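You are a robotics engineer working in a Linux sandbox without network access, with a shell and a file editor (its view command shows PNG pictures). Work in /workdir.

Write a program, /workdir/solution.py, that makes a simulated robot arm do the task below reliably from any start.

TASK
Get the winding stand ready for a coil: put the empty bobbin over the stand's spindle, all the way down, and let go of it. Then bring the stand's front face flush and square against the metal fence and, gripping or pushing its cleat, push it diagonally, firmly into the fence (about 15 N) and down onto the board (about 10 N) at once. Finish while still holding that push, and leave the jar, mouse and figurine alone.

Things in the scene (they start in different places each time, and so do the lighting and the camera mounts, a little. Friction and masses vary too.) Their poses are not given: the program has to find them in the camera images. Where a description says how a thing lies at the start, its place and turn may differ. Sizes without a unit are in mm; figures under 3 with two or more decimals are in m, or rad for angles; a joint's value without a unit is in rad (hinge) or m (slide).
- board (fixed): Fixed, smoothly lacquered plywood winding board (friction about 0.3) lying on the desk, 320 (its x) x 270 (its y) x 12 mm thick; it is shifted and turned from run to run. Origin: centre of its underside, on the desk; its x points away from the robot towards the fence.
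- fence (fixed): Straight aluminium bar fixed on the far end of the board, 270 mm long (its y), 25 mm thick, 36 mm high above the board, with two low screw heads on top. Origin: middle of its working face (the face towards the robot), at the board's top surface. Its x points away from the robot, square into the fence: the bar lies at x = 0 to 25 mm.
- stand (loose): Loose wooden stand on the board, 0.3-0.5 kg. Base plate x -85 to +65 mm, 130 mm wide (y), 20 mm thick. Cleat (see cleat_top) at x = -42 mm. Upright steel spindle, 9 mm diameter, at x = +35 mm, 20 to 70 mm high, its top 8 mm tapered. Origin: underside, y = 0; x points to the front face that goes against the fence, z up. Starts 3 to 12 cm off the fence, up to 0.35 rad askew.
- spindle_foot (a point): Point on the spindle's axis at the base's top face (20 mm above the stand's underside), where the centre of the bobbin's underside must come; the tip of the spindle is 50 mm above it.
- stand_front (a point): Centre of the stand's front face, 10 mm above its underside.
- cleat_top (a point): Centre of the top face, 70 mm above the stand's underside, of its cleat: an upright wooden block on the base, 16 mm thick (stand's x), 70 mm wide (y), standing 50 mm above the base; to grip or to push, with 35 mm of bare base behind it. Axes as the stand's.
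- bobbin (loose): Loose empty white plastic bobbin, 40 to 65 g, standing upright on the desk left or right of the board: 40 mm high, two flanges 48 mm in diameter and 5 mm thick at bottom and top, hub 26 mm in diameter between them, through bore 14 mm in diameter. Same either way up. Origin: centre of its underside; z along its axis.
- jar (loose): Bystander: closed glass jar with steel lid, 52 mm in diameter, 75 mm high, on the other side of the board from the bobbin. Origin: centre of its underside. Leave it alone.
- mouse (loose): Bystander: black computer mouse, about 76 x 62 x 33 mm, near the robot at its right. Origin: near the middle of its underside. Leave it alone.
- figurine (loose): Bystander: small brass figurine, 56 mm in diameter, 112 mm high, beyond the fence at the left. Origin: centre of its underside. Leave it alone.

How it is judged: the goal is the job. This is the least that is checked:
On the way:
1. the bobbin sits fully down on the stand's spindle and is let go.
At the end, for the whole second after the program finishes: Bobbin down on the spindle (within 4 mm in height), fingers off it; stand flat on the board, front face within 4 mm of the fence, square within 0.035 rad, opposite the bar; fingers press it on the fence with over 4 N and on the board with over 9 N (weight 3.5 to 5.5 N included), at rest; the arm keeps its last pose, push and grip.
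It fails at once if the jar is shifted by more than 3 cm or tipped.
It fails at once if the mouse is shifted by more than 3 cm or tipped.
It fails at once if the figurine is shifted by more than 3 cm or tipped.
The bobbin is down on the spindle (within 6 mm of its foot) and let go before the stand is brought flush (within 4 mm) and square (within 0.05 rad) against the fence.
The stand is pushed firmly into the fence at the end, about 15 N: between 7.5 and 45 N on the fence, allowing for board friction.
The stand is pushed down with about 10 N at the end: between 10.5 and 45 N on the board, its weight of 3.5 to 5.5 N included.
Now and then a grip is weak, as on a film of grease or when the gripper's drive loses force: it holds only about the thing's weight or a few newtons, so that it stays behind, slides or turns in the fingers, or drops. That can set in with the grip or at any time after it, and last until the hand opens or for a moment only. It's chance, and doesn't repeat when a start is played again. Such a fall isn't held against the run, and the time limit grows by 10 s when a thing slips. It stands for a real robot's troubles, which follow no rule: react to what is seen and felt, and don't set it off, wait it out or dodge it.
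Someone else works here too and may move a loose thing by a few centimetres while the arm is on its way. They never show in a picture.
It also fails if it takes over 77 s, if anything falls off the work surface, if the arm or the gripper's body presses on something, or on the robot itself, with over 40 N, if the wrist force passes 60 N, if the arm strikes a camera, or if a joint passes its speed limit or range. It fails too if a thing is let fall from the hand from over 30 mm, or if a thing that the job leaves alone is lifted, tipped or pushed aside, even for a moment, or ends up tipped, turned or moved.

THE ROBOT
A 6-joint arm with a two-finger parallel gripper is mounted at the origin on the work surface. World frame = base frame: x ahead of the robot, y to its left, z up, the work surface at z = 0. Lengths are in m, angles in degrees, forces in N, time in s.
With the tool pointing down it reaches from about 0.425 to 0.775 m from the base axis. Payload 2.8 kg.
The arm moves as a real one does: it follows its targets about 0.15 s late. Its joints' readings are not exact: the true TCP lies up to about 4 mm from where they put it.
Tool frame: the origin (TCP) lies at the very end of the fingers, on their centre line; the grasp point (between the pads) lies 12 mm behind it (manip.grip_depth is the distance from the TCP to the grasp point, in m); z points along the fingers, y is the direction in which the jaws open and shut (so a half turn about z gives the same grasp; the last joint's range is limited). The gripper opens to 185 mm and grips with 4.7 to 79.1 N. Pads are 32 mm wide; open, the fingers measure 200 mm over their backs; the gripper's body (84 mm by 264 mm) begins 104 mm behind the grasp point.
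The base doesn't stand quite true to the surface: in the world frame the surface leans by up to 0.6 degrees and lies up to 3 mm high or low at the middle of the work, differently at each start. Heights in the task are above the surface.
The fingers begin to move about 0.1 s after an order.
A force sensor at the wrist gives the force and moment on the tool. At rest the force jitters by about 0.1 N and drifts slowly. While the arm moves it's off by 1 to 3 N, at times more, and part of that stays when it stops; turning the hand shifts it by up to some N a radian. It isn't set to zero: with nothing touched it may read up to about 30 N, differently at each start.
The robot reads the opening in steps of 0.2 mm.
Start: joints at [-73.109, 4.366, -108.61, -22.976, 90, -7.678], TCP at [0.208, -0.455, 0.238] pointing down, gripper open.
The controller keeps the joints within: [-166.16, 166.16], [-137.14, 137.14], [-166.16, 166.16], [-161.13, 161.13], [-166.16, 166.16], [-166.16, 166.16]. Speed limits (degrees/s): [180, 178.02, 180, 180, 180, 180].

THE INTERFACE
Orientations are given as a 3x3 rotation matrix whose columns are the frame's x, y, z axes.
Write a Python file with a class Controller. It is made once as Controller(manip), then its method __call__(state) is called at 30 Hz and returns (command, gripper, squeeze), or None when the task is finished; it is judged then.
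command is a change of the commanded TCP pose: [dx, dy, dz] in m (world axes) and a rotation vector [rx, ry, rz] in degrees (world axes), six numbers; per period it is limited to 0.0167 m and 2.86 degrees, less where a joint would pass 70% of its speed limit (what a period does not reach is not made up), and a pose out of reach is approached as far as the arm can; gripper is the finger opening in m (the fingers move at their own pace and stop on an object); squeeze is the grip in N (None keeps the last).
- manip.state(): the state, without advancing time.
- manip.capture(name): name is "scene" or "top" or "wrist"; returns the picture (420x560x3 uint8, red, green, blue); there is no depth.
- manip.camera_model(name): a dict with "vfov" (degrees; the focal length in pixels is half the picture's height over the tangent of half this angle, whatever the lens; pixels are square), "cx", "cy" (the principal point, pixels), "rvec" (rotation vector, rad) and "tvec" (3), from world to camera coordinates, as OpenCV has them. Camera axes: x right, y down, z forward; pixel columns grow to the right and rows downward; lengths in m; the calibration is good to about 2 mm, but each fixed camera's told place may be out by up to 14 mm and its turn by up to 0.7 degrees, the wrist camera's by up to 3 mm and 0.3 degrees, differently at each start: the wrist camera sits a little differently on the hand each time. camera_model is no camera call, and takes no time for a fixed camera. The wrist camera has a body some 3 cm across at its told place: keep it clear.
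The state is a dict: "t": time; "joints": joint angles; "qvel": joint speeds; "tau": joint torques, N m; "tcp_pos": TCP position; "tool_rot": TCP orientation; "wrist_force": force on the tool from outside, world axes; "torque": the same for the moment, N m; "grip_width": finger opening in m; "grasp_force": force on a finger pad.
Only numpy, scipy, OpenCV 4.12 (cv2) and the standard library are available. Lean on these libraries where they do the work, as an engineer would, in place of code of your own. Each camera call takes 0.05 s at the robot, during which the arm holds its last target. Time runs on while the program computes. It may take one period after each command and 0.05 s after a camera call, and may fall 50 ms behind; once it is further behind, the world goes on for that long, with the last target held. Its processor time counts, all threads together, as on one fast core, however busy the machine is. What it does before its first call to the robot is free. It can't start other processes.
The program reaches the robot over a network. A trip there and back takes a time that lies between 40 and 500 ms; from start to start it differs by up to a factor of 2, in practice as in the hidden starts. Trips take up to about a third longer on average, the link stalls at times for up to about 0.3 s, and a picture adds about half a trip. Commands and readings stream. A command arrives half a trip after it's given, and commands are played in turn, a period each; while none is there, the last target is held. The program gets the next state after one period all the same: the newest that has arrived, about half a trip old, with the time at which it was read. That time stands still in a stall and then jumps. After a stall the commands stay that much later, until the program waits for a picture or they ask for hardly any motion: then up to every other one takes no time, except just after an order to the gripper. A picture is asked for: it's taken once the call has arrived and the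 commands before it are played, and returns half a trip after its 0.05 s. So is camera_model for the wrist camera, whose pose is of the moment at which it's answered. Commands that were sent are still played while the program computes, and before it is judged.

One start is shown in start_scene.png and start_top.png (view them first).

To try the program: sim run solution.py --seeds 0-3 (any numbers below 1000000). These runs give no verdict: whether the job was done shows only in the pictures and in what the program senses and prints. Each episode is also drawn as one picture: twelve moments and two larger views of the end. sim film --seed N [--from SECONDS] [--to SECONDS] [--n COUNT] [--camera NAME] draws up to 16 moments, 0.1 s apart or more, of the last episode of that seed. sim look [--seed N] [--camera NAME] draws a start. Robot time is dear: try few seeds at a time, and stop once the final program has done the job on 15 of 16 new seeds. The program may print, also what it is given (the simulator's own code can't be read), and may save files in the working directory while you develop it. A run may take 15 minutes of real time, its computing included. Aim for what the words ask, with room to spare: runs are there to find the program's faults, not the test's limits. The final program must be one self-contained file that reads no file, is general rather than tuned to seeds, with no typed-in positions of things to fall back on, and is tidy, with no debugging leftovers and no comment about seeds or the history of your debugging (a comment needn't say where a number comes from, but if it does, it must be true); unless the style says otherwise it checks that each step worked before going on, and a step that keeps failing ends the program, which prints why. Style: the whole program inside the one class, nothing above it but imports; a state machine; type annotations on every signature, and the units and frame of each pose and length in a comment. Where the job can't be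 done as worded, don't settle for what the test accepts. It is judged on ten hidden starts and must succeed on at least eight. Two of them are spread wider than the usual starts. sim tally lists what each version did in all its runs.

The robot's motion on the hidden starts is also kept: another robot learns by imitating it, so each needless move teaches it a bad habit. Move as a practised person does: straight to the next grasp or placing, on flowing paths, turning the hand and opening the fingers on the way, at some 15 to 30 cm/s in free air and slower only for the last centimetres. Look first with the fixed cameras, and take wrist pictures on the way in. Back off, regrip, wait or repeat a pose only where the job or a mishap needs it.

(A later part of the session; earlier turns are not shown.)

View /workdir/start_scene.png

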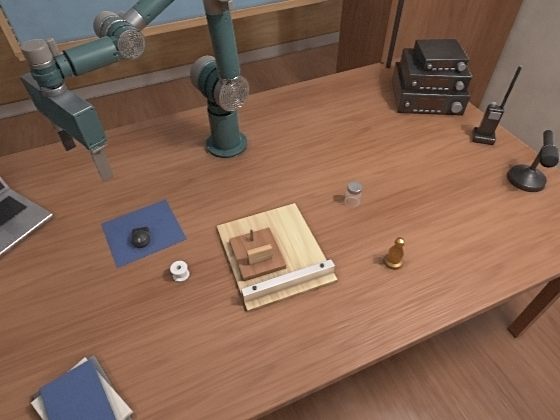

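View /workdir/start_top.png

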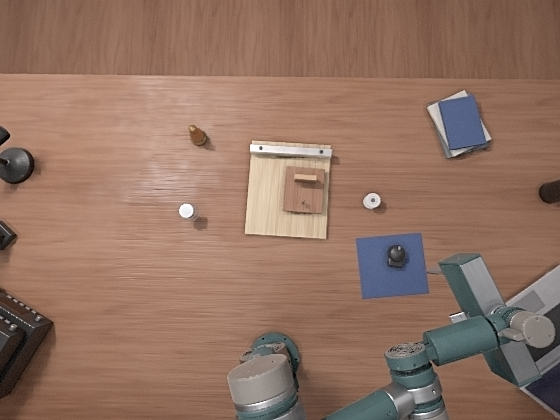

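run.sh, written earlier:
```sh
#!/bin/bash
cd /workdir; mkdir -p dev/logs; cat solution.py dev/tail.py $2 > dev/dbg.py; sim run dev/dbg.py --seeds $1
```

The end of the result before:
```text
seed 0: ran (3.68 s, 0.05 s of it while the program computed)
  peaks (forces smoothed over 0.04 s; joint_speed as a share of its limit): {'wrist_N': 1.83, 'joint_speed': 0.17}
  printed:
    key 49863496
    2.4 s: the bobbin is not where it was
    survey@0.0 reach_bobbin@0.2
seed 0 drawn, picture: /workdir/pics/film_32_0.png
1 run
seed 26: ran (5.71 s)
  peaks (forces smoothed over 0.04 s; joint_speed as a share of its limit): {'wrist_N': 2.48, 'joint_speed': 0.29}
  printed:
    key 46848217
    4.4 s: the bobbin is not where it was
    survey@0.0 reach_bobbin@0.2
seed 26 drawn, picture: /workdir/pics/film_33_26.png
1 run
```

```bash
cd /workdir; python3 dev/show.py 49863496 46848217; python3 dev/trace.py 46848217 0 6 4
```

View /workdir/z.png

```text
49863496 1 reach_bobbin 3 share 0.00 [ 455.8 -451.3   -0. ] yaw 0.00 tilt [0. 0.] d [0. 0. 0.] lag [ 1.3 -0.8  3.6]
46848217 1 reach_bobbin 3 share 0.30 [584.8 407.3  -0.1] yaw -0.00 tilt [0. 0.] d [-1.7  4.5 -0. ] lag [-0.2 -0.2  3.8]
('state', 0.0, 'survey')
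0.21 [ 207.8 -454.3  237.7] err [ 0.4  0.6 -0.1] yaw -65.4 F [10.3 -5.4 -9.6] T [-29.2 -42.7  -7.1] w 184.6 g 0.0 cpu 54
('state', 0.2417, 'reach_bobbin')
0.28 [ 207.8 -454.3  237.7] err [ 2.7  3.8 -0.5] yaw -65.4 F [10.2 -5.3 -9.9] T [-29.0 -41.9  -7.7] w 184.6 g 0.0 
0.41 [ 207.8 -454.2  238.1] err [12.4 17.7 -2.8] yaw -65.5 F [  8.8  -5.7 -10.1] T [-32.6 -36.7  -7.2] w 181.6 g 0.0 
0.54 [ 212.7 -449.9  240.0] err [24.7 37.1 -8.0] yaw -65.5 F [ 8.8 -7.3 -8.9] T [-40.3 -37.5  -7.9] w 159.7 g 0.0 
0.68 [ 224.5 -432.4  236.4] err [35.0 49.4 -8.6] yaw -65.5 F [ 10.3  -6.5 -10.5] T [-35.0 -37.5  -7.4] w 134.7 g 0.0 
0.81 [ 243.1 -406.7  232.7] err [39.1 53.1 -8.9] yaw -65.6 F [10.7 -5.3 -9.7] T [-31.7 -39.5  -8.3] w 109.7 g 0.0 
0.94 [ 265.1 -377.7  229.0] err [40.7 52.8 -9.0] yaw -65.6 F [ 10.6  -4.6 -10.5] T [-28.6 -41.6  -7.2] w 84.6 g 0.0 
1.07 [ 288.0 -348.5  225.0] err [42.4 51.5 -8.8] yaw -65.6 F [ 10.0  -5.8 -10.5] T [-29.4 -42.6  -8.5] w 76.5 g 0.0 
1.21 [ 311.7 -320.0  221.2] err [42.1 51.8 -8.6] yaw -65.7 F [11.8 -5.0 -9.2] T [-28.3 -41.4  -8.2] w 76.1 g 0.0 
1.34 [ 336.0 -292.0  218.1] err [38.5 54.6 -8.9] yaw -65.7 F [  9.4  -2.6 -10.0] T [-30.5 -43.7  -7.7] w 75.9 g 0.0 
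1.48 [ 358.9 -262.8  216.1] err [ 33.7  57.8 -10.3] yaw -65.7 F [ 11.2  -6.1 -10.2] T [-30.8 -43.9  -7.5] w 75.9 g 0.0 
1.61 [ 379.2 -231.5  212.8] err [ 29.1  60.3 -10.3] yaw -65.7 F [10.4 -5.7 -9.5] T [-30.7 -43.9  -7.5] w 75.9 g 0.0 
1.74 [ 396.8 -198.8  209.4] err [ 24.7  62.3 -10.2] yaw -65.8 F [10.7 -4.6 -9.3] T [-30.5 -44.1  -7.5] w 75.9 g 0.0 
1.88 [ 412.0 -164.8  206.1] err [ 19.9  64.0 -10.3] yaw -65.8 F [  8.0  -5.5 -10.1] T [-30.8 -44.3  -9.1] w 75.9 g 0.0 
2.01 [ 424.7 -129.8  202.8] err [ 14.6  65.4 -10.5] yaw -65.8 F [ 11.0  -5.0 -10.7] T [-31.3 -45.0  -8.4] w 75.9 g 0.0 
2.14 [434.5 -93.9 199.4] err [  8.8  66.5 -10.7] yaw -65.9 F [10.6 -5.2 -9.7] T [-31.6 -45.3  -8.8] w 75.9 g 0.0 
2.27 [441.3 -57.3 195.9] err [  5.0  66.9 -10.8] yaw -65.9 F [ 11.7  -5.4 -10.1] T [-31.0 -44.3  -7.6] w 75.9 g 0.0 
2.40 [444.9 -22.6 192.5] err [  5.3  69.1 -11.3] yaw -65.9 F [11.2 -4.5 -9.4] T [-31.6 -42.5  -7.3] w 75.9 g 0.0 
2.54 [448.1  16.8 188.3] err [  7.3  66.5 -11.1] yaw -66.0 F [ 10.5  -4.0 -11.1] T [-30.9 -44.3  -8.4] w 75.9 g 0.0 
2.67 [449.2  53.7 181.4] err [12.8 66.1 -8.5] yaw -66.0 F [13.1 -3.8 -8.7] T [-30.1 -37.7  -8.7] w 75.9 g 0.0 
2.81 [454.6  90.1 177.5] err [16.4 65.6 -8.7] yaw -66.0 F [  9.1  -4.4 -11.5] T [-30.4 -41.3  -7.8] w 75.9 g 0.0 
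2.94 [461.6 126.3 173.5] err [20.7 64.8 -8.7] yaw -66.1 F [10.9 -4.3 -9.7] T [-31.2 -40.1  -8.1] w 75.9 g 0.0 
3.08 [471.0 161.9 169.5] err [24.8 63.8 -8.6] yaw -66.1 F [ 10.4  -4.2 -10.2] T [-31.5 -40.9  -7.8] w 75.9 g 0.0 
3.21 [484.0 197.2 166.5] err [26.3 62.7 -9.5] yaw -66.2 F [ 10.7  -4.5 -10.8] T [-30.3 -39.5  -8.5] w 75.9 g 0.0 
3.34 [498.2 231.8 163.2] err [ 26.6  62.3 -10.1] yaw -66.2 F [10.0 -4.7 -8.7] T [-30.9 -40.9 -10.0] w 75.9 g 0.0 
3.48 [512.5 266.0 159.4] err [ 26.7  62.3 -10.1] yaw -66.2 F [ 11.1  -7.1 -11.6] T [-32.1 -42.0  -9.1] w 75.9 g 0.0 
3.61 [527.0 300.2 155.6] err [ 26.7  62.1 -11.1] yaw -66.3 F [ 10.7  -5.0 -11.1] T [-31.7 -43.2  -8.8] w 75.9 g 0.0 
3.74 [541.6 334.4 151.8] err [ 24.9  58.2 -23.9] yaw -66.3 F [ 10.3  -5.0 -12.7] T [-32.1 -42.0  -8.3] w 75.9 g 0.0 
3.88 [556.6 368.3 145.4] err [ 16.3  39.3 -45.7] yaw -66.3 F [ 9.1 -3.5 -7.3] T [-27.4 -43.7  -8.8] w 75.9 g 0.0 
4.01 [567.1 394.8 125.2] err [  6.9  15.4 -45.2] yaw -66.3 F [ 13.4  -3.8 -10.0] T [-19.8 -45.7  -8.8] w 75.9 g 0.0 
4.13 [570.3 405.9  99.2] err [  3.7   4.4 -24.2] yaw -66.3 F [ 10.5  -5.0 -10.7] T [-22.5 -45.4  -8.7] w 75.9 g 0.0
```

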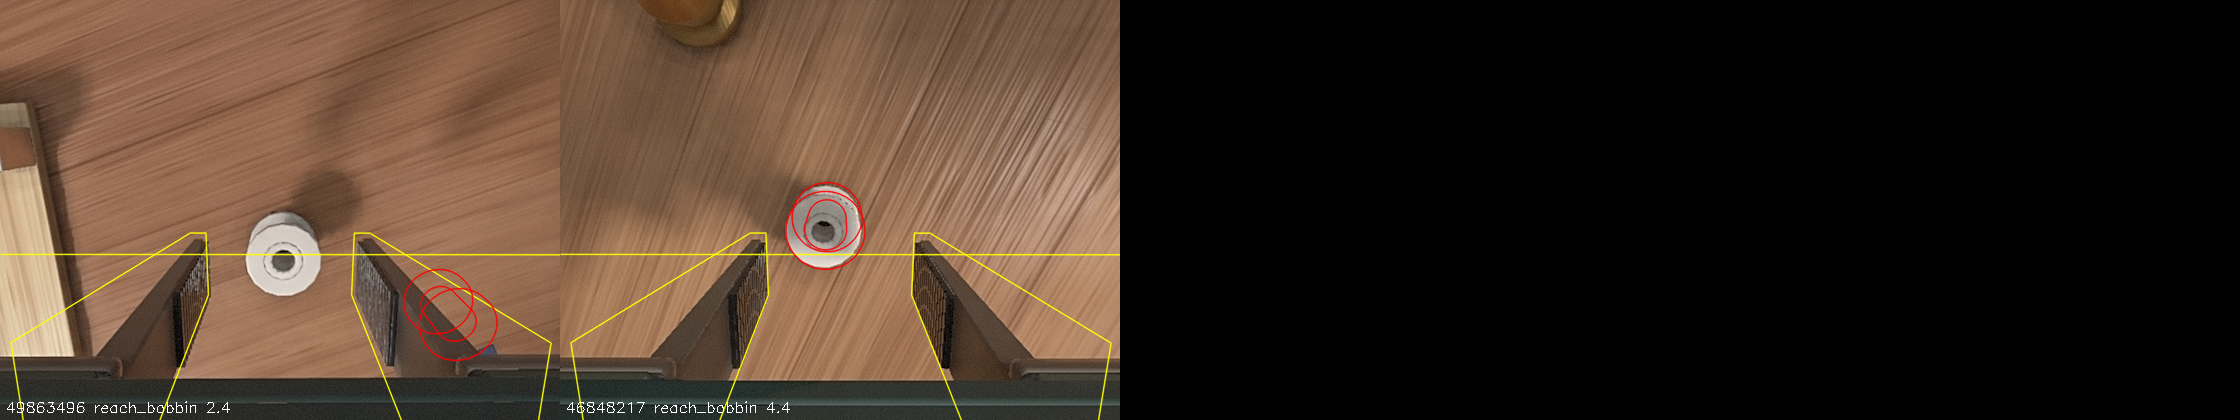

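```bash
cd /workdir; python3 - <<'E'
s=open('solution.py').read()
a=s.index('        """The two fingers and the gripper'); b=s.index('    def seated_spool')
s=s[:a]+'''        """What the wrist camera sees of the fingers and the gripper's body (m, tool frame) at this opening (m)."""
        finger = np.vstack([self.box((-0.015, 0.015), (0, 0.006), (0,)),
                            self.box((-0.015, 0.015), (0, 0.012), (-0.066,)),
                            self.box((-0.012, 0.012), (0, 0.018), (-0.11,))]) + [0, opening / 2, 0]
        return [finger, finger * [1, -1, 1], self.box((-0.042, 0.015), (-0.132, 0.132), (-0.13, -0.116))]

'''+s[b:]
open('solution.py','w').write(s)
E
dev/run.sh 0; dev/run.sh 26; python3 dev/show.py 49863496 46848217
```

View /workdir/z.png

```text
seed 0: stopped at 12.09 s: the force at the wrist passed 60 N (12.09 s)
  peaks (forces smoothed over 0.04 s; joint_speed as a share of its limit): {'wrist_N': 60.05, 'joint_speed': 0.42}
  printed:
    key 49863496
seed 0 drawn, picture: /workdir/pics/film_34_0.png
1 run
seed 26: ran (12.26 s, 0.05 s of it while the program computed)
  peaks (forces smoothed over 0.04 s; joint_speed as a share of its limit): {'wrist_N': 3.94, 'joint_speed': 0.3}
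  printed:
    key 46848217
    8.8 s: the stand is not to be seen under the bobbin
    9.5 s: the stand is not to be seen under the bobbin
    9.9 s: the stand is not to be seen under the bobbin
    10.4 s: the stand is not to be seen under the bobbin
    10.9 s: the stand is not to be seen under the bobbin
    Giving up at carry_bobbin after 5 tries: the stand is not to be seen under the bobbin
    survey@0.0 reach_bobbin@0.2 grasp_bobbin@4.4 carry_bobbin@5.7
seed 26 drawn, picture: /workdir/pics/film_35_26.png
1 run
49863496 1 reach_bobbin 3 share 0.00 [ 455.8 -451.3   -0. ] yaw 0.00 tilt [0. 0.] d [0. 0. 0.] lag [ 1.3 -0.8  3.6]
46848217 1 reach_bobbin 3 share 0.56 [585.8 408.5  -5.4] yaw 0.00 tilt [-0. -0.] d [-0.8  3.1 -5.3] lag [-0.2 -0.2  3.8]
46848217 2 carry_bobbin 3 share 0.94 [ 397.  -166.1   93. ] yaw -0.04 tilt [-1.   1.5] d [ -2.1   5.1 -12.7] lag [0.  0.5 1.6]
46848217 2 carry_bobbin 1 share 0.00 [ 360.  -107.4   12. ] yaw 173.70 tilt [0. 0.] d [0. 0. 0.] lag [0.  0.5 1.6]
46848217 3 carry_bobbin 3 share 0.91 [ 398.  -166.9  104.7] yaw 0.08 tilt [-2.5  2.4] d [ 0.1  0.5 -2. ] lag [ 0.9 -0.8  2.7]
46848217 3 carry_bobbin 1 share 0.37 [ 428.9 -128.4    6.1] yaw -155.83 tilt [0. 0.] d [ 4.6 -1.9 -5.9] lag [ 0.9 -0.8  2.7]
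46848217 4 carry_bobbin 3 share 0.90 [ 395.2 -165.3  103.5] yaw 0.04 tilt [-1.9  2. ] d [-0.2  0.1 -0.3] lag [-1.5  0.5 -0.3]
46848217 4 carry_bobbin 1 share 0.13 [ 401.4 -144.1   10. ] yaw 173.54 tilt [ 0. -0.] d [ 3.2  3.8 -2. ] lag [-1.5  0.5 -0.3]
46848217 5 carry_bobbin 3 share 0.93 [ 398.6 -167.5  107.7] yaw 0.05 tilt [-2.3  2.3] d [ 0.  -0.   0.1] lag [ 1.5 -1.4  3.6]
46848217 5 carry_bobbin 1 share 0.00 [ 360.  -107.4   12. ] yaw 173.70 tilt [0. 0.] d [0. 0. 0.] lag [ 1.5 -1.4  3.6]
46848217 6 carry_bobbin 3 share 0.89 [ 397.6 -166.8  106.3] yaw 0.06 tilt [-2.5  2.4] d [ 0.2 -0.   0.1] lag [ 0.5 -0.7  2.2]
46848217 6 carry_bobbin 1 share 0.34 [ 426.4 -122.7    6.9] yaw -155.84 tilt [ 0. -0.] d [ 2.1  3.8 -5.1] lag [ 0.5 -0.7  2.2]
```

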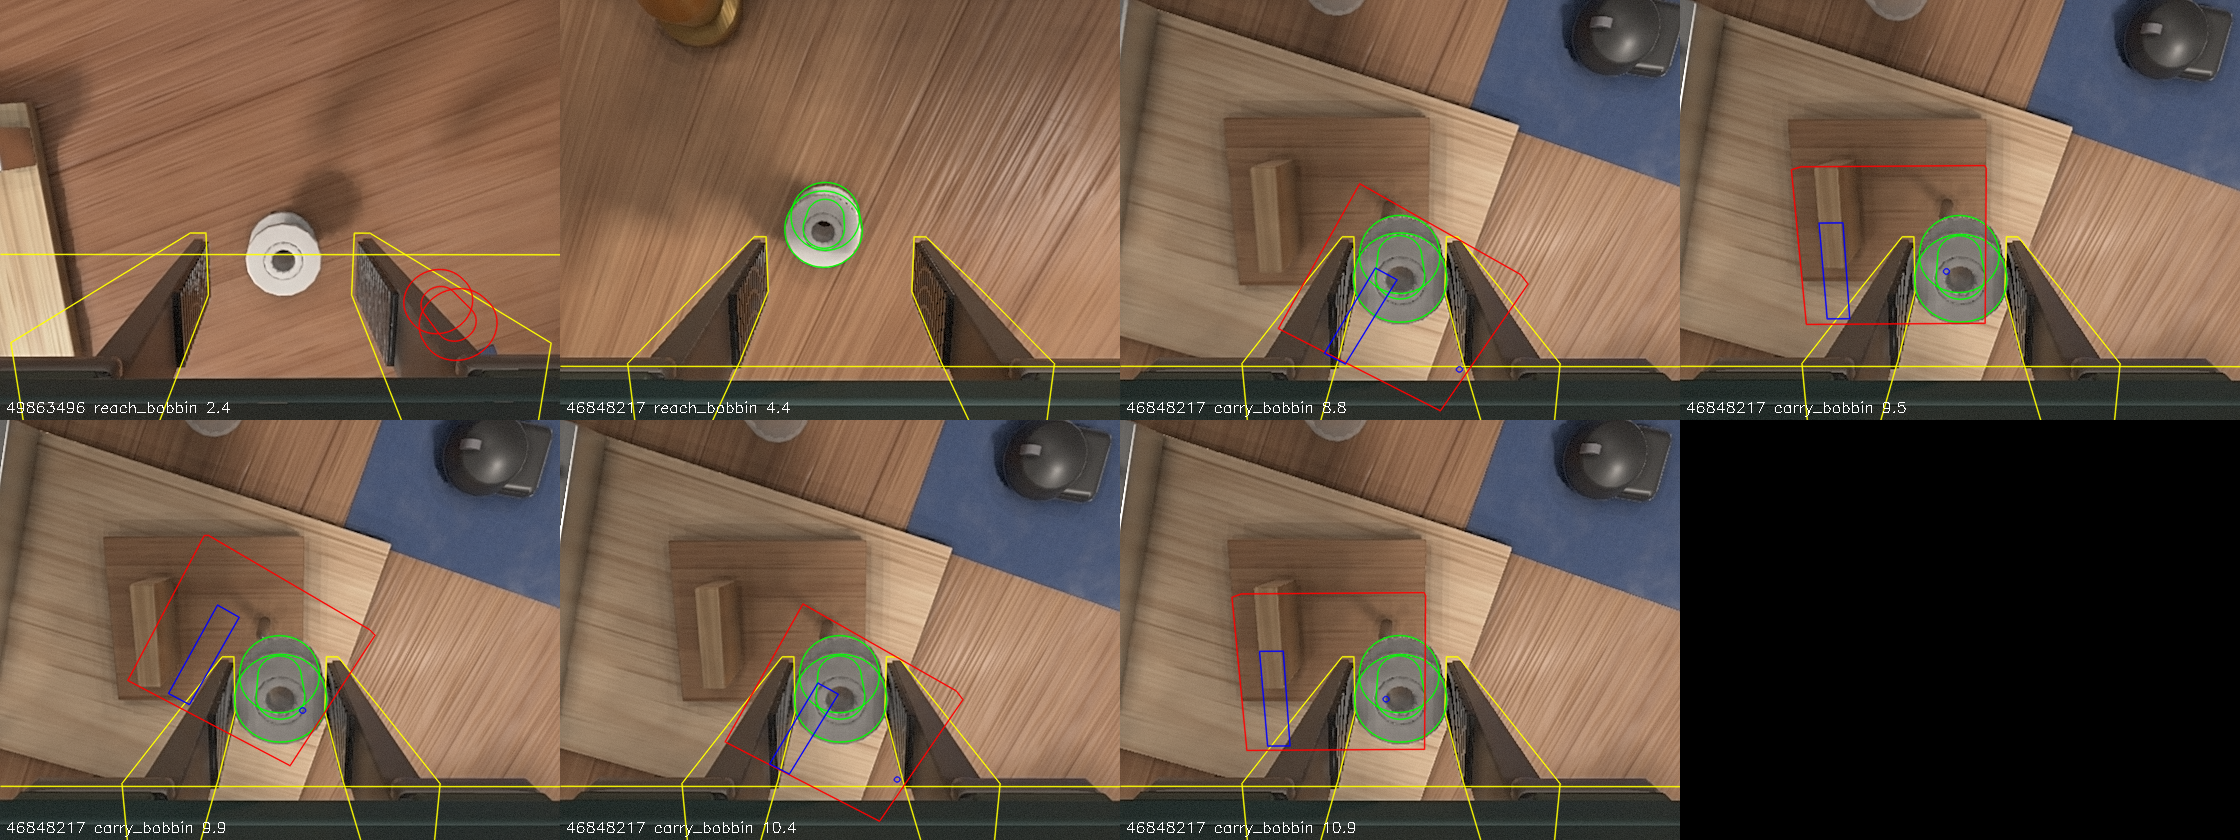

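```bash
cd /workdir; python3 dev/trace.py 46848217 4.3 7 2; python3 - <<'E'
import pickle,cv2,numpy as np,sys
sys.path.insert(0,'.')
from solution import Controller
c=Controller(None)
L,P,F=pickle.load(open('dev/logs/46848217.pkl','rb'))
print(P[1]['lens'], np.linalg.inv(P[1]['cam'])@np.r_[P[1]['now']['tcp_pos'],1])
p=P[2]; v=c.make_view(p['im'],p['lens'],p['cam'],p['hand'])
z=lambda im,y:cv2.resize(im[y:y+140,187:374,::-1],(560,420),interpolation=cv2.INTER_CUBIC)
g=lambda x:np.dstack([np.clip(x,0,255).astype('u1')]*3)
R,G,B=cv2.split(cv2.GaussianBlur(p['im'].astype('f4'),(0,0),.7))
cv2.imwrite('z.png',np.vstack([np.hstack([z(P[1]['im'],160),z(p['im'],200),g(v.white*1.5)]),np.hstack([g((v.pale-.45)*2000+100),g(((G-B)/np.maximum(R-B,25)-.3)*900),g((v.grey-.5)*500)])]))
E
```

View /workdir/z.png

View /workdir/pics/film_34_0.png

```text
('state', 4.4167, 'grasp_bobbin')
4.42 [574.1 410.2  78.5] err [ 0.7 -0.0 -4.7] yaw -66.3 F [ 0.0 -0.1 -0.5] T [-31.3 -42.6  -8.7] w 75.9 g 0.0 
4.48 [574.3 410.4  78.3] err [ 2.2 -0.4 -7.0] yaw -66.3 F [ 0.1  0.2 -0.6] T [-31.7 -42.5  -9.0] w 75.9 g 0.0 
4.55 [574.4 410.4  77.8] err [  4.6  -0.9 -10.7] yaw -66.3 F [0.2 0.2 0.4] T [-30.9 -41.9 -10.1] w 75.9 g 0.0 
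4.62 [574.3 410.4  76.3] err [  7.5  -1.3 -14.9] yaw -66.3 F [-0.1 -0.0  0.3] T [-30.9 -42.5  -8.4] w 75.9 g 0.0 
4.68 [574.4 410.4  73.2] err [  9.6  -1.7 -18.2] yaw -66.3 F [-0.5  0.5 -0.7] T [-32.8 -39.5  -9.6] w 75.9 g 0.0 
4.75 [575.9 410.8  69.5] err [  9.5  -2.3 -20.9] yaw -66.3 F [-1.4  0.2  0.1] T [-29.1 -37.8  -7.4] w 75.9 g 0.0 
4.82 [578.7 410.7  64.7] err [  7.1  -2.2 -22.8] yaw -66.3 F [-0.1  0.3 -0.4] T [-30.1 -42.2  -8.8] w 75.9 g 0.0 
4.88 [581.4 410.0  58.8] err [  4.3  -1.6 -23.5] yaw -66.3 F [-0.5  0.6 -1.1] T [-30.0 -44.6  -9.1] w 75.9 g 0.0 
4.95 [583.4 409.2  52.2] err [  2.3  -0.7 -23.6] yaw -66.3 F [-0.4 -0.2  0.1] T [-31.7 -45.9  -9.1] w 75.9 g 0.0 
5.02 [584.9 408.7  45.7] err [  0.9  -0.3 -23.2] yaw -66.3 F [ 0.1 -0.5 -1.5] T [-33.5 -43.4  -8.7] w 75.9 g 0.0 
5.08 [586.5 409.0  40.2] err [ -0.7  -0.5 -21.7] yaw -66.3 F [-0.2 -0.5 -1.6] T [-32.0 -42.8  -9.3] w 75.9 g 0.0 
5.15 [587.8 409.4  34.9] err [ -2.1  -1.0 -18.3] yaw -66.3 F [ 1.0  0.8 -0.7] T [-29.5 -46.2  -8.6] w 75.9 g 0.0 
5.22 [587.8 409.2  28.8] err [ -2.0  -0.8 -12.2] yaw -66.3 F [ 0.9  0.7 -1.5] T [-31.1 -44.2  -9.4] w 75.9 g 0.0 
5.28 [586.9 408.7  23.0] err [-1.1 -0.2 -6.3] yaw -66.3 F [ 0.1 -0.3 -1.5] T [-32.1 -42.0  -8.5] w 75.9 g 0.0 
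5.35 [586.1 408.2  19.2] err [-0.4  0.3 -2.5] yaw -66.3 F [-0.3 -0.4 -1.7] T [-31.7 -42.8  -8.1] w 75.8 g 0.0 
5.42 [586.0 408.1  17.8] err [-0.2  0.4 -1.2] yaw -66.3 F [-0.1  0.3 -0.9] T [-31.5 -42.4  -8.5] w 68.3 g 0.0 
5.48 [586.2 408.2  18.0] err [-0.5  0.2 -1.3] yaw -66.3 F [ 0.1  0.4 -0.3] T [-30.4 -43.9  -8.6] w 57.2 g 0.0 
5.55 [586.4 408.3  18.1] err [-0.6  0.2 -1.4] yaw -66.3 F [-0.2  0.3 -0.6] T [-29.2 -39.9  -9.5] w 47.4 g 20.0 
5.62 [586.4 408.3  18.0] err [-0.6  0.2 -1.4] yaw -66.3 F [0.2 0.5 0.3] T [-27.7 -45.0  -9.0] w 47.4 g 20.0 
('state', 5.6833, 'carry_bobbin')
5.68 [586.4 408.3  18.0] err [-0.6  0.2  0.9] yaw -66.3 F [0.2 0.6 0.7] T [-26.9 -48.2 -10.1] w 47.4 g 20.0 
5.75 [586.4 408.3  18.0] err [-0.6  0.2  6.4] yaw -66.3 F [0.1 0.6 1.1] T [-23.4 -51.1  -9.5] w 47.4 g 20.0 
5.82 [586.4 408.3  18.0] err [-0.6  0.2 14.9] yaw -66.3 F [0.4 0.6 1.1] T [-22.7 -53.3  -8.9] w 47.4 g 20.0 
5.88 [586.2 408.2  18.1] err [-0.5  0.2 26.6] yaw -66.3 F [ 0.5  0.3 -1.0] T [-28.2 -46.4  -9.3] w 47.4 g 20.0 
5.95 [584.7 407.4  19.4] err [ 1.0  1.1 40.0] yaw -66.3 F [-0.8  0.3 -3.1] T [-30.9 -44.0  -8.8] w 47.4 g 20.0 
6.02 [583.1 406.5  24.6] err [ 2.6  2.0 52.7] yaw -66.3 F [-0.4  0.3 -2.2] T [-31.3 -44.3  -9.2] w 47.4 g 20.0 
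6.08 [582.2 405.9  34.0] err [ 3.6  2.5 62.0] yaw -66.3 F [-0.3 -0.7 -5.0] T [-32.7 -41.8  -8.5] w 47.4 g 20.0 
6.15 [582.3 406.0  47.2] err [ 3.4  2.4 67.4] yaw -66.3 F [-0.6 -0.4 -3.7] T [-31.5 -44.4  -9.2] w 47.4 g 20.0 
6.22 [582.7 406.2  63.4] err [ 0.5 -5.6 67.2] yaw -66.3 F [-1.0  0.4 -1.8] T [-30.3 -43.8  -9.9] w 47.4 g 20.0 
6.28 [583.3 406.5  81.4] err [ -5.3 -22.3  55.8] yaw -66.3 F [-0.9 -0.4 -1.1] T [-30.8 -44.9  -7.5] w 47.4 g 20.0 
6.35 [583.8 406.3 100.3] err [-11.5 -39.7  39.0] yaw -66.3 F [ 3.2  1.4 -0.4] T [-17.3 -46.9  -8.4] w 47.4 g 20.0 
6.42 [583.9 402.4 118.4] err [-17.3 -53.6  21.0] yaw -66.3 F [1.4 1.6 0.2] T [-12.3 -45.1  -8.4] w 47.4 g 20.0 
6.48 [582.9 392.6 132.9] err [-22.0 -61.6   6.5] yaw -66.3 F [2.5 3.2 4.9] T [ -8.3 -60.4 -10.1] w 47.4 g 20.0 
6.55 [577.2 376.8 138.5] err [-22.1 -63.5   0.9] yaw -66.3 F [0.4 1.9 1.4] T [-25.5 -44.5  -9.3] w 47.4 g 20.0 
6.62 [571.0 359.2 139.8] err [-21.5 -63.7  -0.4] yaw -66.3 F [ 0.2  0.3 -1.8] T [-30.1 -43.5 -10.0] w 47.4 g 20.0 
6.68 [564.8 341.1 139.7] err [-21.1 -63.4  -0.3] yaw -66.3 F [-0.7  0.6 -2.1] T [-31.7 -43.7  -8.7] w 47.4 g 20.0 
6.75 [558.9 323.2 139.6] err [-20.9 -63.2  -0.2] yaw -66.3 F [-1.2 -0.8 -1.3] T [-31.7 -42.3  -8.1] w 47.4 g 20.0 
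6.82 [553.2 305.3 139.6] err [-20.9 -63.1  -0.2] yaw -66.3 F [ 1.8  1.0 -1.2] T [-32.3 -44.2  -8.9] w 47.4 g 20.0 
6.88 [547.5 287.5 139.6] err [-20.9 -63.1  -0.2] yaw -66.3 F [ 0.1  2.0 -2.1] T [-31.1 -43.3  -9.0] w 47.4 g 20.0 
6.95 [541.7 269.7 139.7] err [-20.8 -63.1  -0.3] yaw -66.3 F [ 1.0  0.6 -1.3] T [-31.9 -43.0 -10.7] w 47.4 g 20.0 
{'vfov': 52.63783678827049, 'cx': 278.8767972109603, 'cy': 215.94591553528264, 'rvec': array([-0.65494468,  3.00103337,  0.35133193]), 'tvec': array([-9.13240189e-05,  4.56151911e-01,  5.67843370e-01])} [3.84964520e-04 2.50689536e-02 2.21157700e-01 1.00000000e+00]
```

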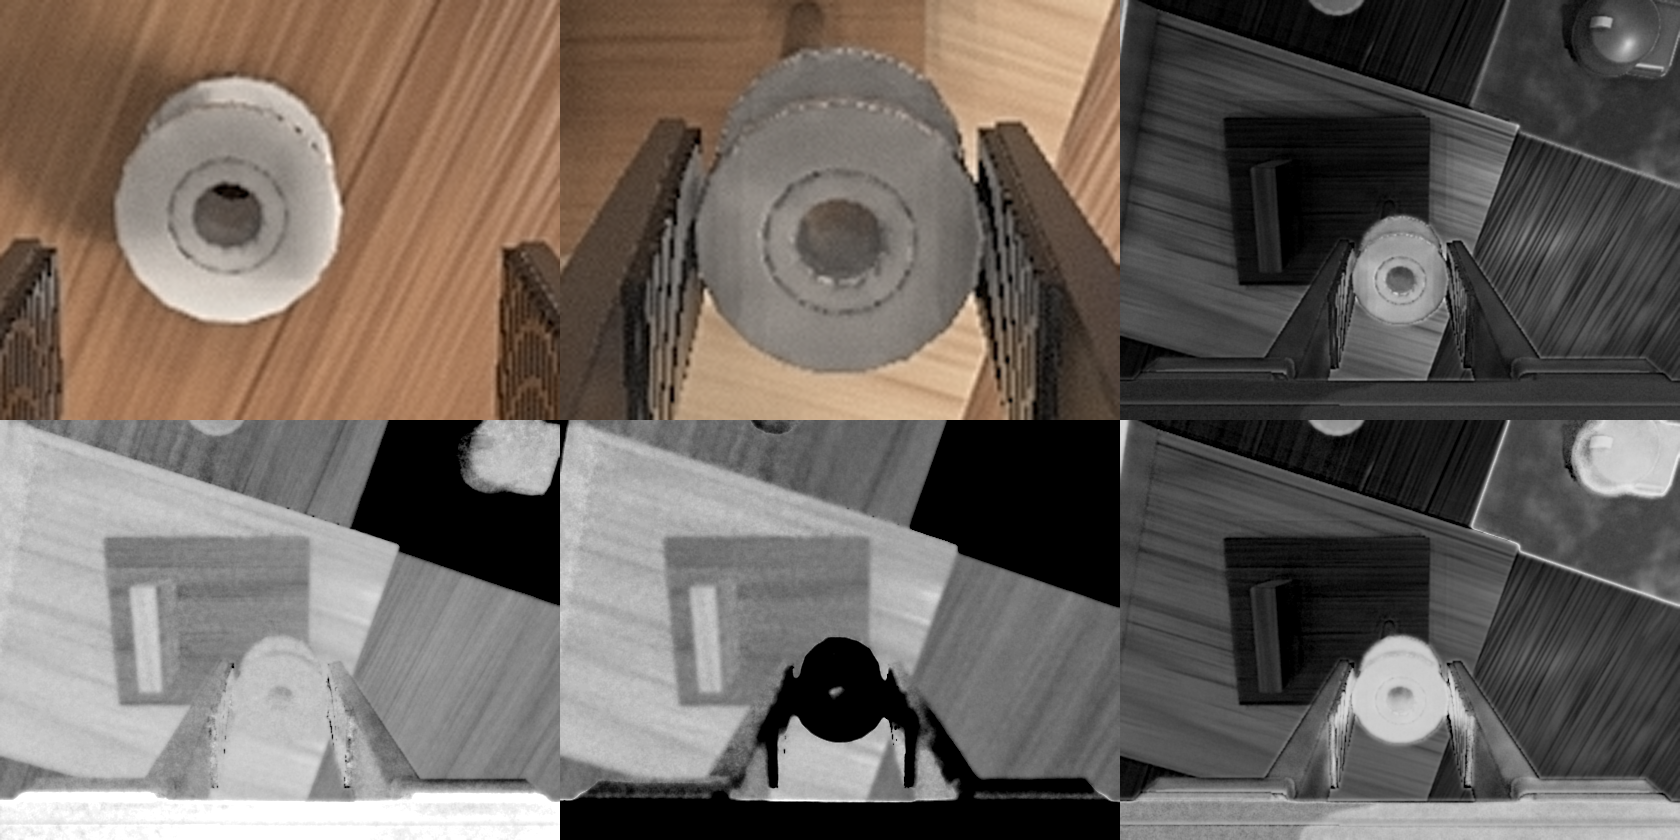

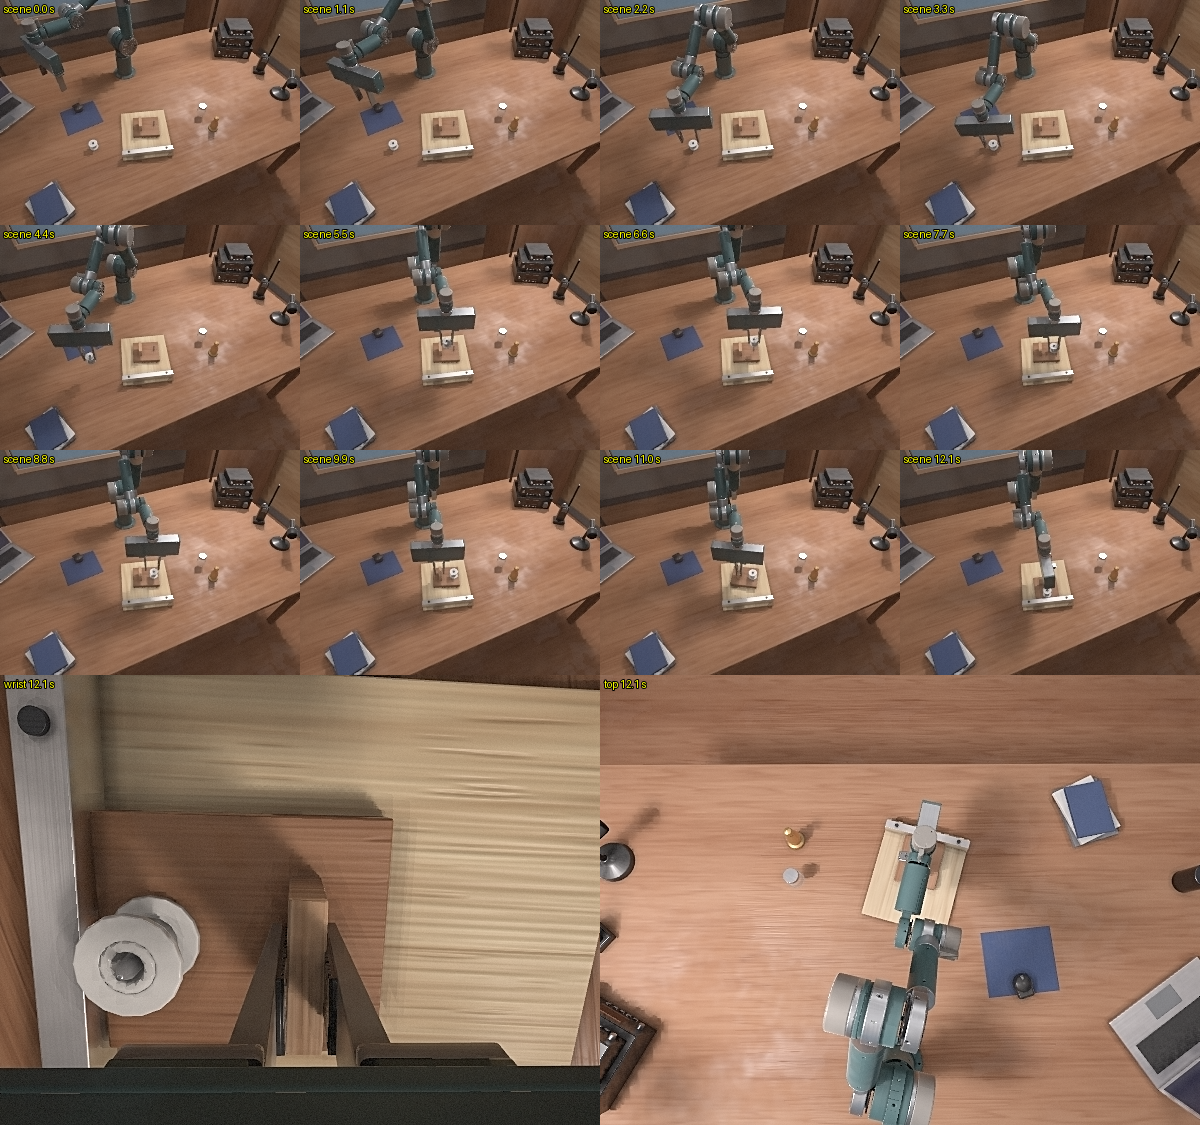

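```bash
cd /workdir; python3 - <<'E'
s=open('solution.py').read()
a=s.index('        low, high = np.percentile(np.append'); b=s.index('            _, score, _, (column, row) = cv2.minMaxLoc(cv2.matchTemplate')
s=s[:a]+'''        slope = np.nan_to_num(np.dstack(np.gradient(flat)))
        slope /= np.maximum(np.linalg.norm(slope, axis=2, keepdims=True), 0.008)   # any clear edge counts as one
        x, y = np.meshgrid(np.arange(-30, 31), np.arange(-30, 31))
        matches = []
        for yaw in yaws:
            out = np.maximum(np.abs(x * np.cos(yaw) + y * np.sin(yaw)) - size[0] / 2 / cell,
                             np.abs(y * np.cos(yaw) - x * np.sin(yaw)) - size[1] / 2 / cell)
            shape = np.dstack(np.gradient(np.clip(-out, -1, 1))).astype(np.float32)
'''+s[b:].replace('cv2.matchTemplate(flat, shape','cv2.matchTemplate(slope, shape')
s=s.replace('''        flat, grid = self.plan_view(view, np.where(hidden, np.float32("nan"), image), guess,
''','''        smooth = cv2.GaussianBlur(image, (0, 0), 1.0)
        flat, grid = self.plan_view(view, np.where(hidden, np.float32("nan"), smooth), guess,
''')
s=s.replace("(0.005, 0.005, 0.001, *[self.FIXED] * 3), (5, 2))","(0.005, 0.005, 0.002, *[self.FIXED] * 3), (5, 2))").replace("BOBBIN_GRIP = 0.022","BOBBIN_GRIP = 0.020")
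s=s.replace("[-0.085, lane, 0.003, 0]","[-0.095, lane, 0.003, 0]").replace("range(150)","range(190)")
open('solution.py','w').write(s)
t=open('dev/tail.py').read()
a=t.index('        if r is None:')
t=t[:a]+'''        if s.f is None: s.f = open(f'/workdir/dev/logs/{s.key}.pkl', 'wb')
        _pk.dump((s.L[s.n[0]:], s.pics[s.n[1]:], s.fits[s.n[2]:]), s.f); s.f.flush(); s.n = (len(s.L), len(s.pics), len(s.fits))
        if r is None: print(' '.join(f'{x[2]}@{x[1]:.1f}' for x in s.L if x[0] == 'state'))
        return r
'''
t=t.replace("s.key = None\n","s.key = None; s.f = None; s.n = (0, 0, 0)\n",1)
open('dev/tail.py','w').write(t)
open('dev/ld.py','w').write('''import pickle
def load(k):
    f=open(f'/workdir/dev/logs/{k}.pkl','rb');o=([],[],[])
    while True:
        try: r=pickle.load(f)
        except Exception: return o
        for a,b in zip(o,r): a+=b
''')
import re
for n in('show','trace'):
    t=open(f'dev/{n}.py').read()
    t='from ld import load\n'+t.replace("pickle.load(open(f'/workdir/dev/logs/{key}.pkl','rb'))","load(key)").replace("pickle.load(open(f'/workdir/dev/logs/{sys.argv[1]}.pkl','rb'))","load(sys.argv[1])")
    open(f'dev/{n}.py','w').write(t)
E
cat > dev/t1.py <<'E'
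import sys,pickle,glob,time,cv2,numpy as np
sys.path.insert(0,'/workdir'); cv2.setNumThreads(1)
from solution import Controller
def draw(im,v,pose,parts,k,col):
    for p in parts:
        h=cv2.convexHull(((c.project(v.matrix@pose,p)+.5)*k-.5).astype('f4')); cv2.polylines(im,[(h*16).astype('i4')],True,col,1,cv2.LINE_AA,4)
class C(Controller):
    def fit(s,*a):
        r=super().fit(*a); s.sh.append(round(r[1],2)); return r
ims=[]
for f in sorted(glob.glob('/workdir/dev/starts/*')):
    d=pickle.load(open(f,'rb')); t=time.process_time()
    c=C(None);c.sh=[];v=c.make_view(d['top'][0],d['top'][1],c.camera_pose(d['top'][1]),[])
    a=c.find_fence(v);b=c.find_stand(v);B=c.find_bobbin(v,c.fence@c.frame([-.12,0,-.012]),(.35,.65))
    t=time.process_time()-t;S=c.stand;F=c.fence
    print(f[-12:-4],'%.2f'%t,a,b,B is not None,c.sh,round(np.degrees(c.heading(np.linalg.inv(F)@S))), None if B is None else B[:3,3].round(3))
    im=cv2.resize(d['top'][0][...,::-1],None,fx=2,fy=2,interpolation=cv2.INTER_CUBIC)
    draw(im,v,F,[c.bar[1::2],c.board],2,(0,255,0));draw(im,v,S,[c.base,c.cleat[1::2]],2,(255,0,0))
    if B is not None: draw(im,v,B,c.spool[2:],2,(0,0,255))
    ims.append(cv2.resize(im[220:540,290:830],None,fx=.55,fy=.55,interpolation=cv2.INTER_AREA))
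cv2.imwrite('/workdir/z1.png',np.vstack([np.hstack(ims[i:i+5]) for i in range(0,len(ims),5)]))
E
python3 dev/t1.py; dev/run.sh 0; dev/run.sh 26; python3 dev/show.py 49863496 46848217
```

View /workdir/z.png

```text
46152933 0.12 True True True [0.97, 1.0, 0.98, 0.3, 0.98, 0.3, 1.0] -69 [ 0.345  0.232 -0.   ]
46848217 0.12 True True True [0.92, 0.78, 0.98, 0.48, 0.98, 0.48, 1.0] -163 [ 0.574  0.41  -0.   ]
46946824 0.11 True True True [0.99, 0.97, 1.0, 0.71, 1.0, 0.71, 1.0] 79 [ 0.443  0.251 -0.   ]
47003046 0.11 True True True [0.96, 1.0, 1.0, 0.29, 1.0, 0.32, 1.0] 59 [ 0.465  0.404 -0.   ]
47038930 0.11 True True True [0.99, 1.0, 1.0, 0.46, 1.0, 0.46, 0.94] 7 [ 0.465  0.396 -0.   ]
47324375 0.11 True True True [0.97, 1.0, 1.0, 0.46, 1.0, 0.46, 1.0] 101 [ 0.502  0.374 -0.   ]
47406160 0.12 True True True [0.98, 1.0, 1.0, 0.47, 1.0, 0.47, 1.0] 100 [ 0.413  0.345 -0.   ]
47414912 0.12 True True True [0.97, 0.98, 0.96, 0.33, 0.96, 0.33, 1.0] 103 [ 0.491 -0.383 -0.   ]
47814195 0.11 True True True [0.89, 1.0, 1.0, 0.31, 1.0, 0.33, 1.0] 87 [ 0.575 -0.311 -0.   ]
47963111 0.11 True True True [0.96, 1.0, 1.0, 0.51, 1.0, 0.51, 0.97] 12 [ 0.524 -0.387 -0.   ]
47993607 0.11 True True True [0.98, 1.0, 1.0, 0.48, 1.0, 0.48, 1.0] -54 [ 0.477  0.22  -0.   ]
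48051882 0.11 True True True [0.97, 0.9, 0.95, 0.49, 0.95, 0.49, 1.0] 8 [ 0.419  0.291 -0.   ]
48248987 0.11 True True True [0.99, 1.0, 0.98, 0.38, 0.98, 0.38, 1.0] 154 [ 0.431 -0.242 -0.   ]
48357388 0.11 True True True [0.97, 1.0, 1.0, 0.46, 1.0, 0.46, 1.0] 94 [ 0.48  -0.381 -0.   ]
48453394 0.11 True True True [0.99, 1.0, 1.0, 0.48, 1.0, 0.48, 1.0] -167 [ 0.486  0.452 -0.   ]
48518855 0.11 True True True [0.97, 1.0, 1.0, 0.5, 1.0, 0.52, 0.97] -23 [ 0.467  0.206 -0.   ]
48916891 0.11 True True True [0.97, 1.0, 1.0, 0.34, 1.0, 0.34, 1.0] -1 [ 0.506  0.242 -0.   ]
48987198 0.11 True True True [1.0, 0.67, 1.0, 0.38, 1.0, 0.38, 1.0] 165 [ 0.578  0.33  -0.   ]
48991000 0.11 True True True [0.99, 1.0, 1.0, 0.47, 1.0, 0.47, 0.91] 80 [ 0.524  0.226 -0.   ]
49089517 0.11 True True True [0.97, 1.0, 1.0, 0.46, 1.0, 0.46, 1.0] 104 [ 0.547 -0.4   -0.   ]
49173938 0.11 True True True [0.96, 0.98, 1.0, 0.47, 1.0, 0.47, 1.0] 5 [ 0.358  0.263 -0.   ]
49563092 0.11 True True True [0.99, 1.0, 0.96, 0.48, 0.96, 0.48, 1.0] -94 [ 0.444 -0.227 -0.   ]
49596007 0.11 True True True [0.98, 0.56, 1.0, 0.49, 1.0, 0.49, 0.97] 179 [ 0.417 -0.235 -0.   ]
49783568 0.11 True True True [0.97, 1.0, 1.0, 0.25, 1.0, 0.27, 1.0] 4 [ 0.397 -0.274 -0.   ]
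49863496 0.11 True True True [0.95, 0.98, 1.0, 0.54, 1.0, 0.54, 1.0] 86 [ 0.546 -0.361 -0.   ]
50067950 0.11 True True True [0.97, 1.0, 1.0, 0.29, 1.0, 0.31, 1.0] 153 [ 0.444 -0.2   -0.   ]
50284833 0.11 True True True [0.96, 0.95, 0.98, 0.49, 0.98, 0.49, 1.0] -9 [ 0.594 -0.329 -0.   ]
50830876 0.11 True True True [0.97, 1.0, 1.0, 0.48, 1.0, 0.48, 1.0] 65 [ 0.531  0.326 -0.   ]
50837278 0.11 True True True [0.97, 0.55, 1.0, 0.55, 1.0, 0.55, 1.0] 95 [ 0.406 -0.406 -0.   ]
51449592 0.11 True True True [0.94, 1.0, 1.0, 0.27, 1.0, 0.27, 1.0] 89 [ 0.481 -0.355 -0.   ]
seed 0: ran (20.3 s, 0.1 s of it while the program computed)
  peaks (forces smoothed over 0.04 s; joint_speed as a share of its limit): {'wrist_N': 42.57, 'joint_speed': 0.42}
  printed:
    key 49863496
    survey@0.0 reach_bobbin@0.3 grasp_bobbin@2.5 carry_bobbin@3.8 thread_bobbin@6.1 reach_cleat@8.5 grasp_cleat@9.6 turn_stand@10.8 press_stand@12.2
seed 0 drawn, picture: /workdir/pics/film_36_0.png
1 run
seed 26: ran (24.17 s, 0.1 s of it while the program computed)
  peaks (forces smoothed over 0.04 s; joint_speed as a share of its limit): {'wrist_N': 43.66, 'joint_speed': 0.44}
  printed:
    key 46848217
    survey@0.0 reach_bobbin@0.3 grasp_bobbin@4.5 carry_bobbin@5.9 thread_bobbin@9.1 reach_cleat@11.5 grasp_cleat@12.6 turn_stand@13.7 press_stand@16.1
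seed 26 drawn, picture: /workdir/pics/film_37_26.png
1 run
49863496 1 reach_bobbin 3 share 0.97 [ 531.7 -359.1  -11.2] yaw 0.00 tilt [ 0. -0.] d [ -4.1   2.3 -11. ] lag [ 1.3 -0.8  3.6]
49863496 2 carry_bobbin 3 share 0.70 [564.3 -10.6 107.9] yaw -0.07 tilt [-2.6 -1.2] d [ 1.  -1.1  2.3] lag [-0.6 -2.9  1.5]
49863496 2 carry_bobbin 1 share 0.96 [534.8 -38.6   8.1] yaw 70.93 tilt [0. 0.] d [-3.7  2.8 -3.9] lag [-0.6 -2.9  1.5]
49863496 2 carry_bobbin 2 share 0.93 [677.5 -96.9   9.3] yaw -15.40 tilt [ 0. -0.] d [-15.1   2.6   1.2] lag [-0.6 -2.9  1.5]
49863496 3 reach_cleat 1 share 0.99 [535.5 -42.7   9.5] yaw 70.81 tilt [-0. -0.] d [-0.9 -0.9  1.4] lag [0.7 1.3 1.9]
49863496 3 reach_cleat 2 share 0.87 [ 701.  -107.5   10.9] yaw -15.53 tilt [ 0. -0.] d [ 23.5 -10.6   1.4] lag [0.7 1.3 1.9]
49863496 3 reach_cleat 3 share 0.99 [545.9  -6.2  22.3] yaw 70.81 tilt [-0. -0.] d [-1.2  3.5 -7.2] lag [0.7 1.3 1.9]
49863496 4 press_stand 1 share 0.83 [616.2 -77.1   4.3] yaw -15.64 tilt [0. 0.] d [ 0.8  2.5 -6.6] lag [-0.9 -1.5  1. ]
49863496 4 press_stand 2 share 0.67 [ 680.7 -101.9    7.7] yaw -15.55 tilt [ 0. -0.] d [-20.2   5.7   3.4] lag [-0.9 -1.5  1. ]
49863496 4 press_stand 3 share 0.87 [654.4 -86.1  26.1] yaw -15.64 tilt [-0. -0.] d [4.5 0.4 1.8] lag [-0.9 -1.5  1. ]
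46848217 1 reach_bobbin 3 share 0.97 [585.  411.3 -12.8] yaw 0.00 tilt [ 0. -0.] d [ -1.6   5.9 -12.6] lag [-0.1 -0.2  3.8]
46848217 2 carry_bobbin 3 share 0.83 [ 398.2 -168.7  101.1] yaw -0.04 tilt [-1.1  1.3] d [-0.7  2.4 -4.6] lag [-0.   0.6  1.7]
46848217 2 carry_bobbin 1 share 0.93 [ 442.3 -163.2    2.7] yaw -155.98 tilt [ 0. -0.] d [ 1.8  0.3 -9.3] lag [-0.   0.6  1.7]
46848217 2 carry_bobbin 2 share 0.98 [ 602.9 -105.6    4.4] yaw 6.68 tilt [0. 0.] d [10.7 -3.6  1.7] lag [-0.   0.6  1.7]
46848217 3 reach_cleat 1 share 0.91 [ 445.3 -162.6    4.9] yaw -154.49 tilt [0. 0.] d [0.3 0.7 2.2] lag [-3.4 -1.3 -0.5]
46848217 3 reach_cleat 2 share 0.64 [ 607.  -102.5    7.6] yaw 6.54 tilt [0. 0.] d [4.  3.1 2.7] lag [-3.4 -1.3 -0.5]
46848217 3 reach_cleat 3 share 0.99 [ 408.4 -177.8   17.7] yaw -154.49 tilt [0. 0.] d [-5.3 -0.1 -7.2] lag [-3.4 -1.3 -0.5]
46848217 4 press_stand 1 share 0.83 [ 547.5 -144.6    7.7] yaw 6.60 tilt [-0.  0.] d [ 0.1 -1.9  0.1] lag [-3.  -4.8 -1.9]
46848217 4 press_stand 2 share 0.66 [ 610.  -102.1    3.3] yaw 6.59 tilt [0. 0.] d [ 3.   0.4 -4.3] lag [-3.  -4.8 -1.9]
46848217 4 press_stand 3 share 0.90 [ 586.3 -141.5   21.2] yaw 6.60 tilt [-0.  0.] d [ 4.1 -0.9 -6.5] lag [-3.  -4.8 -1.9]
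```

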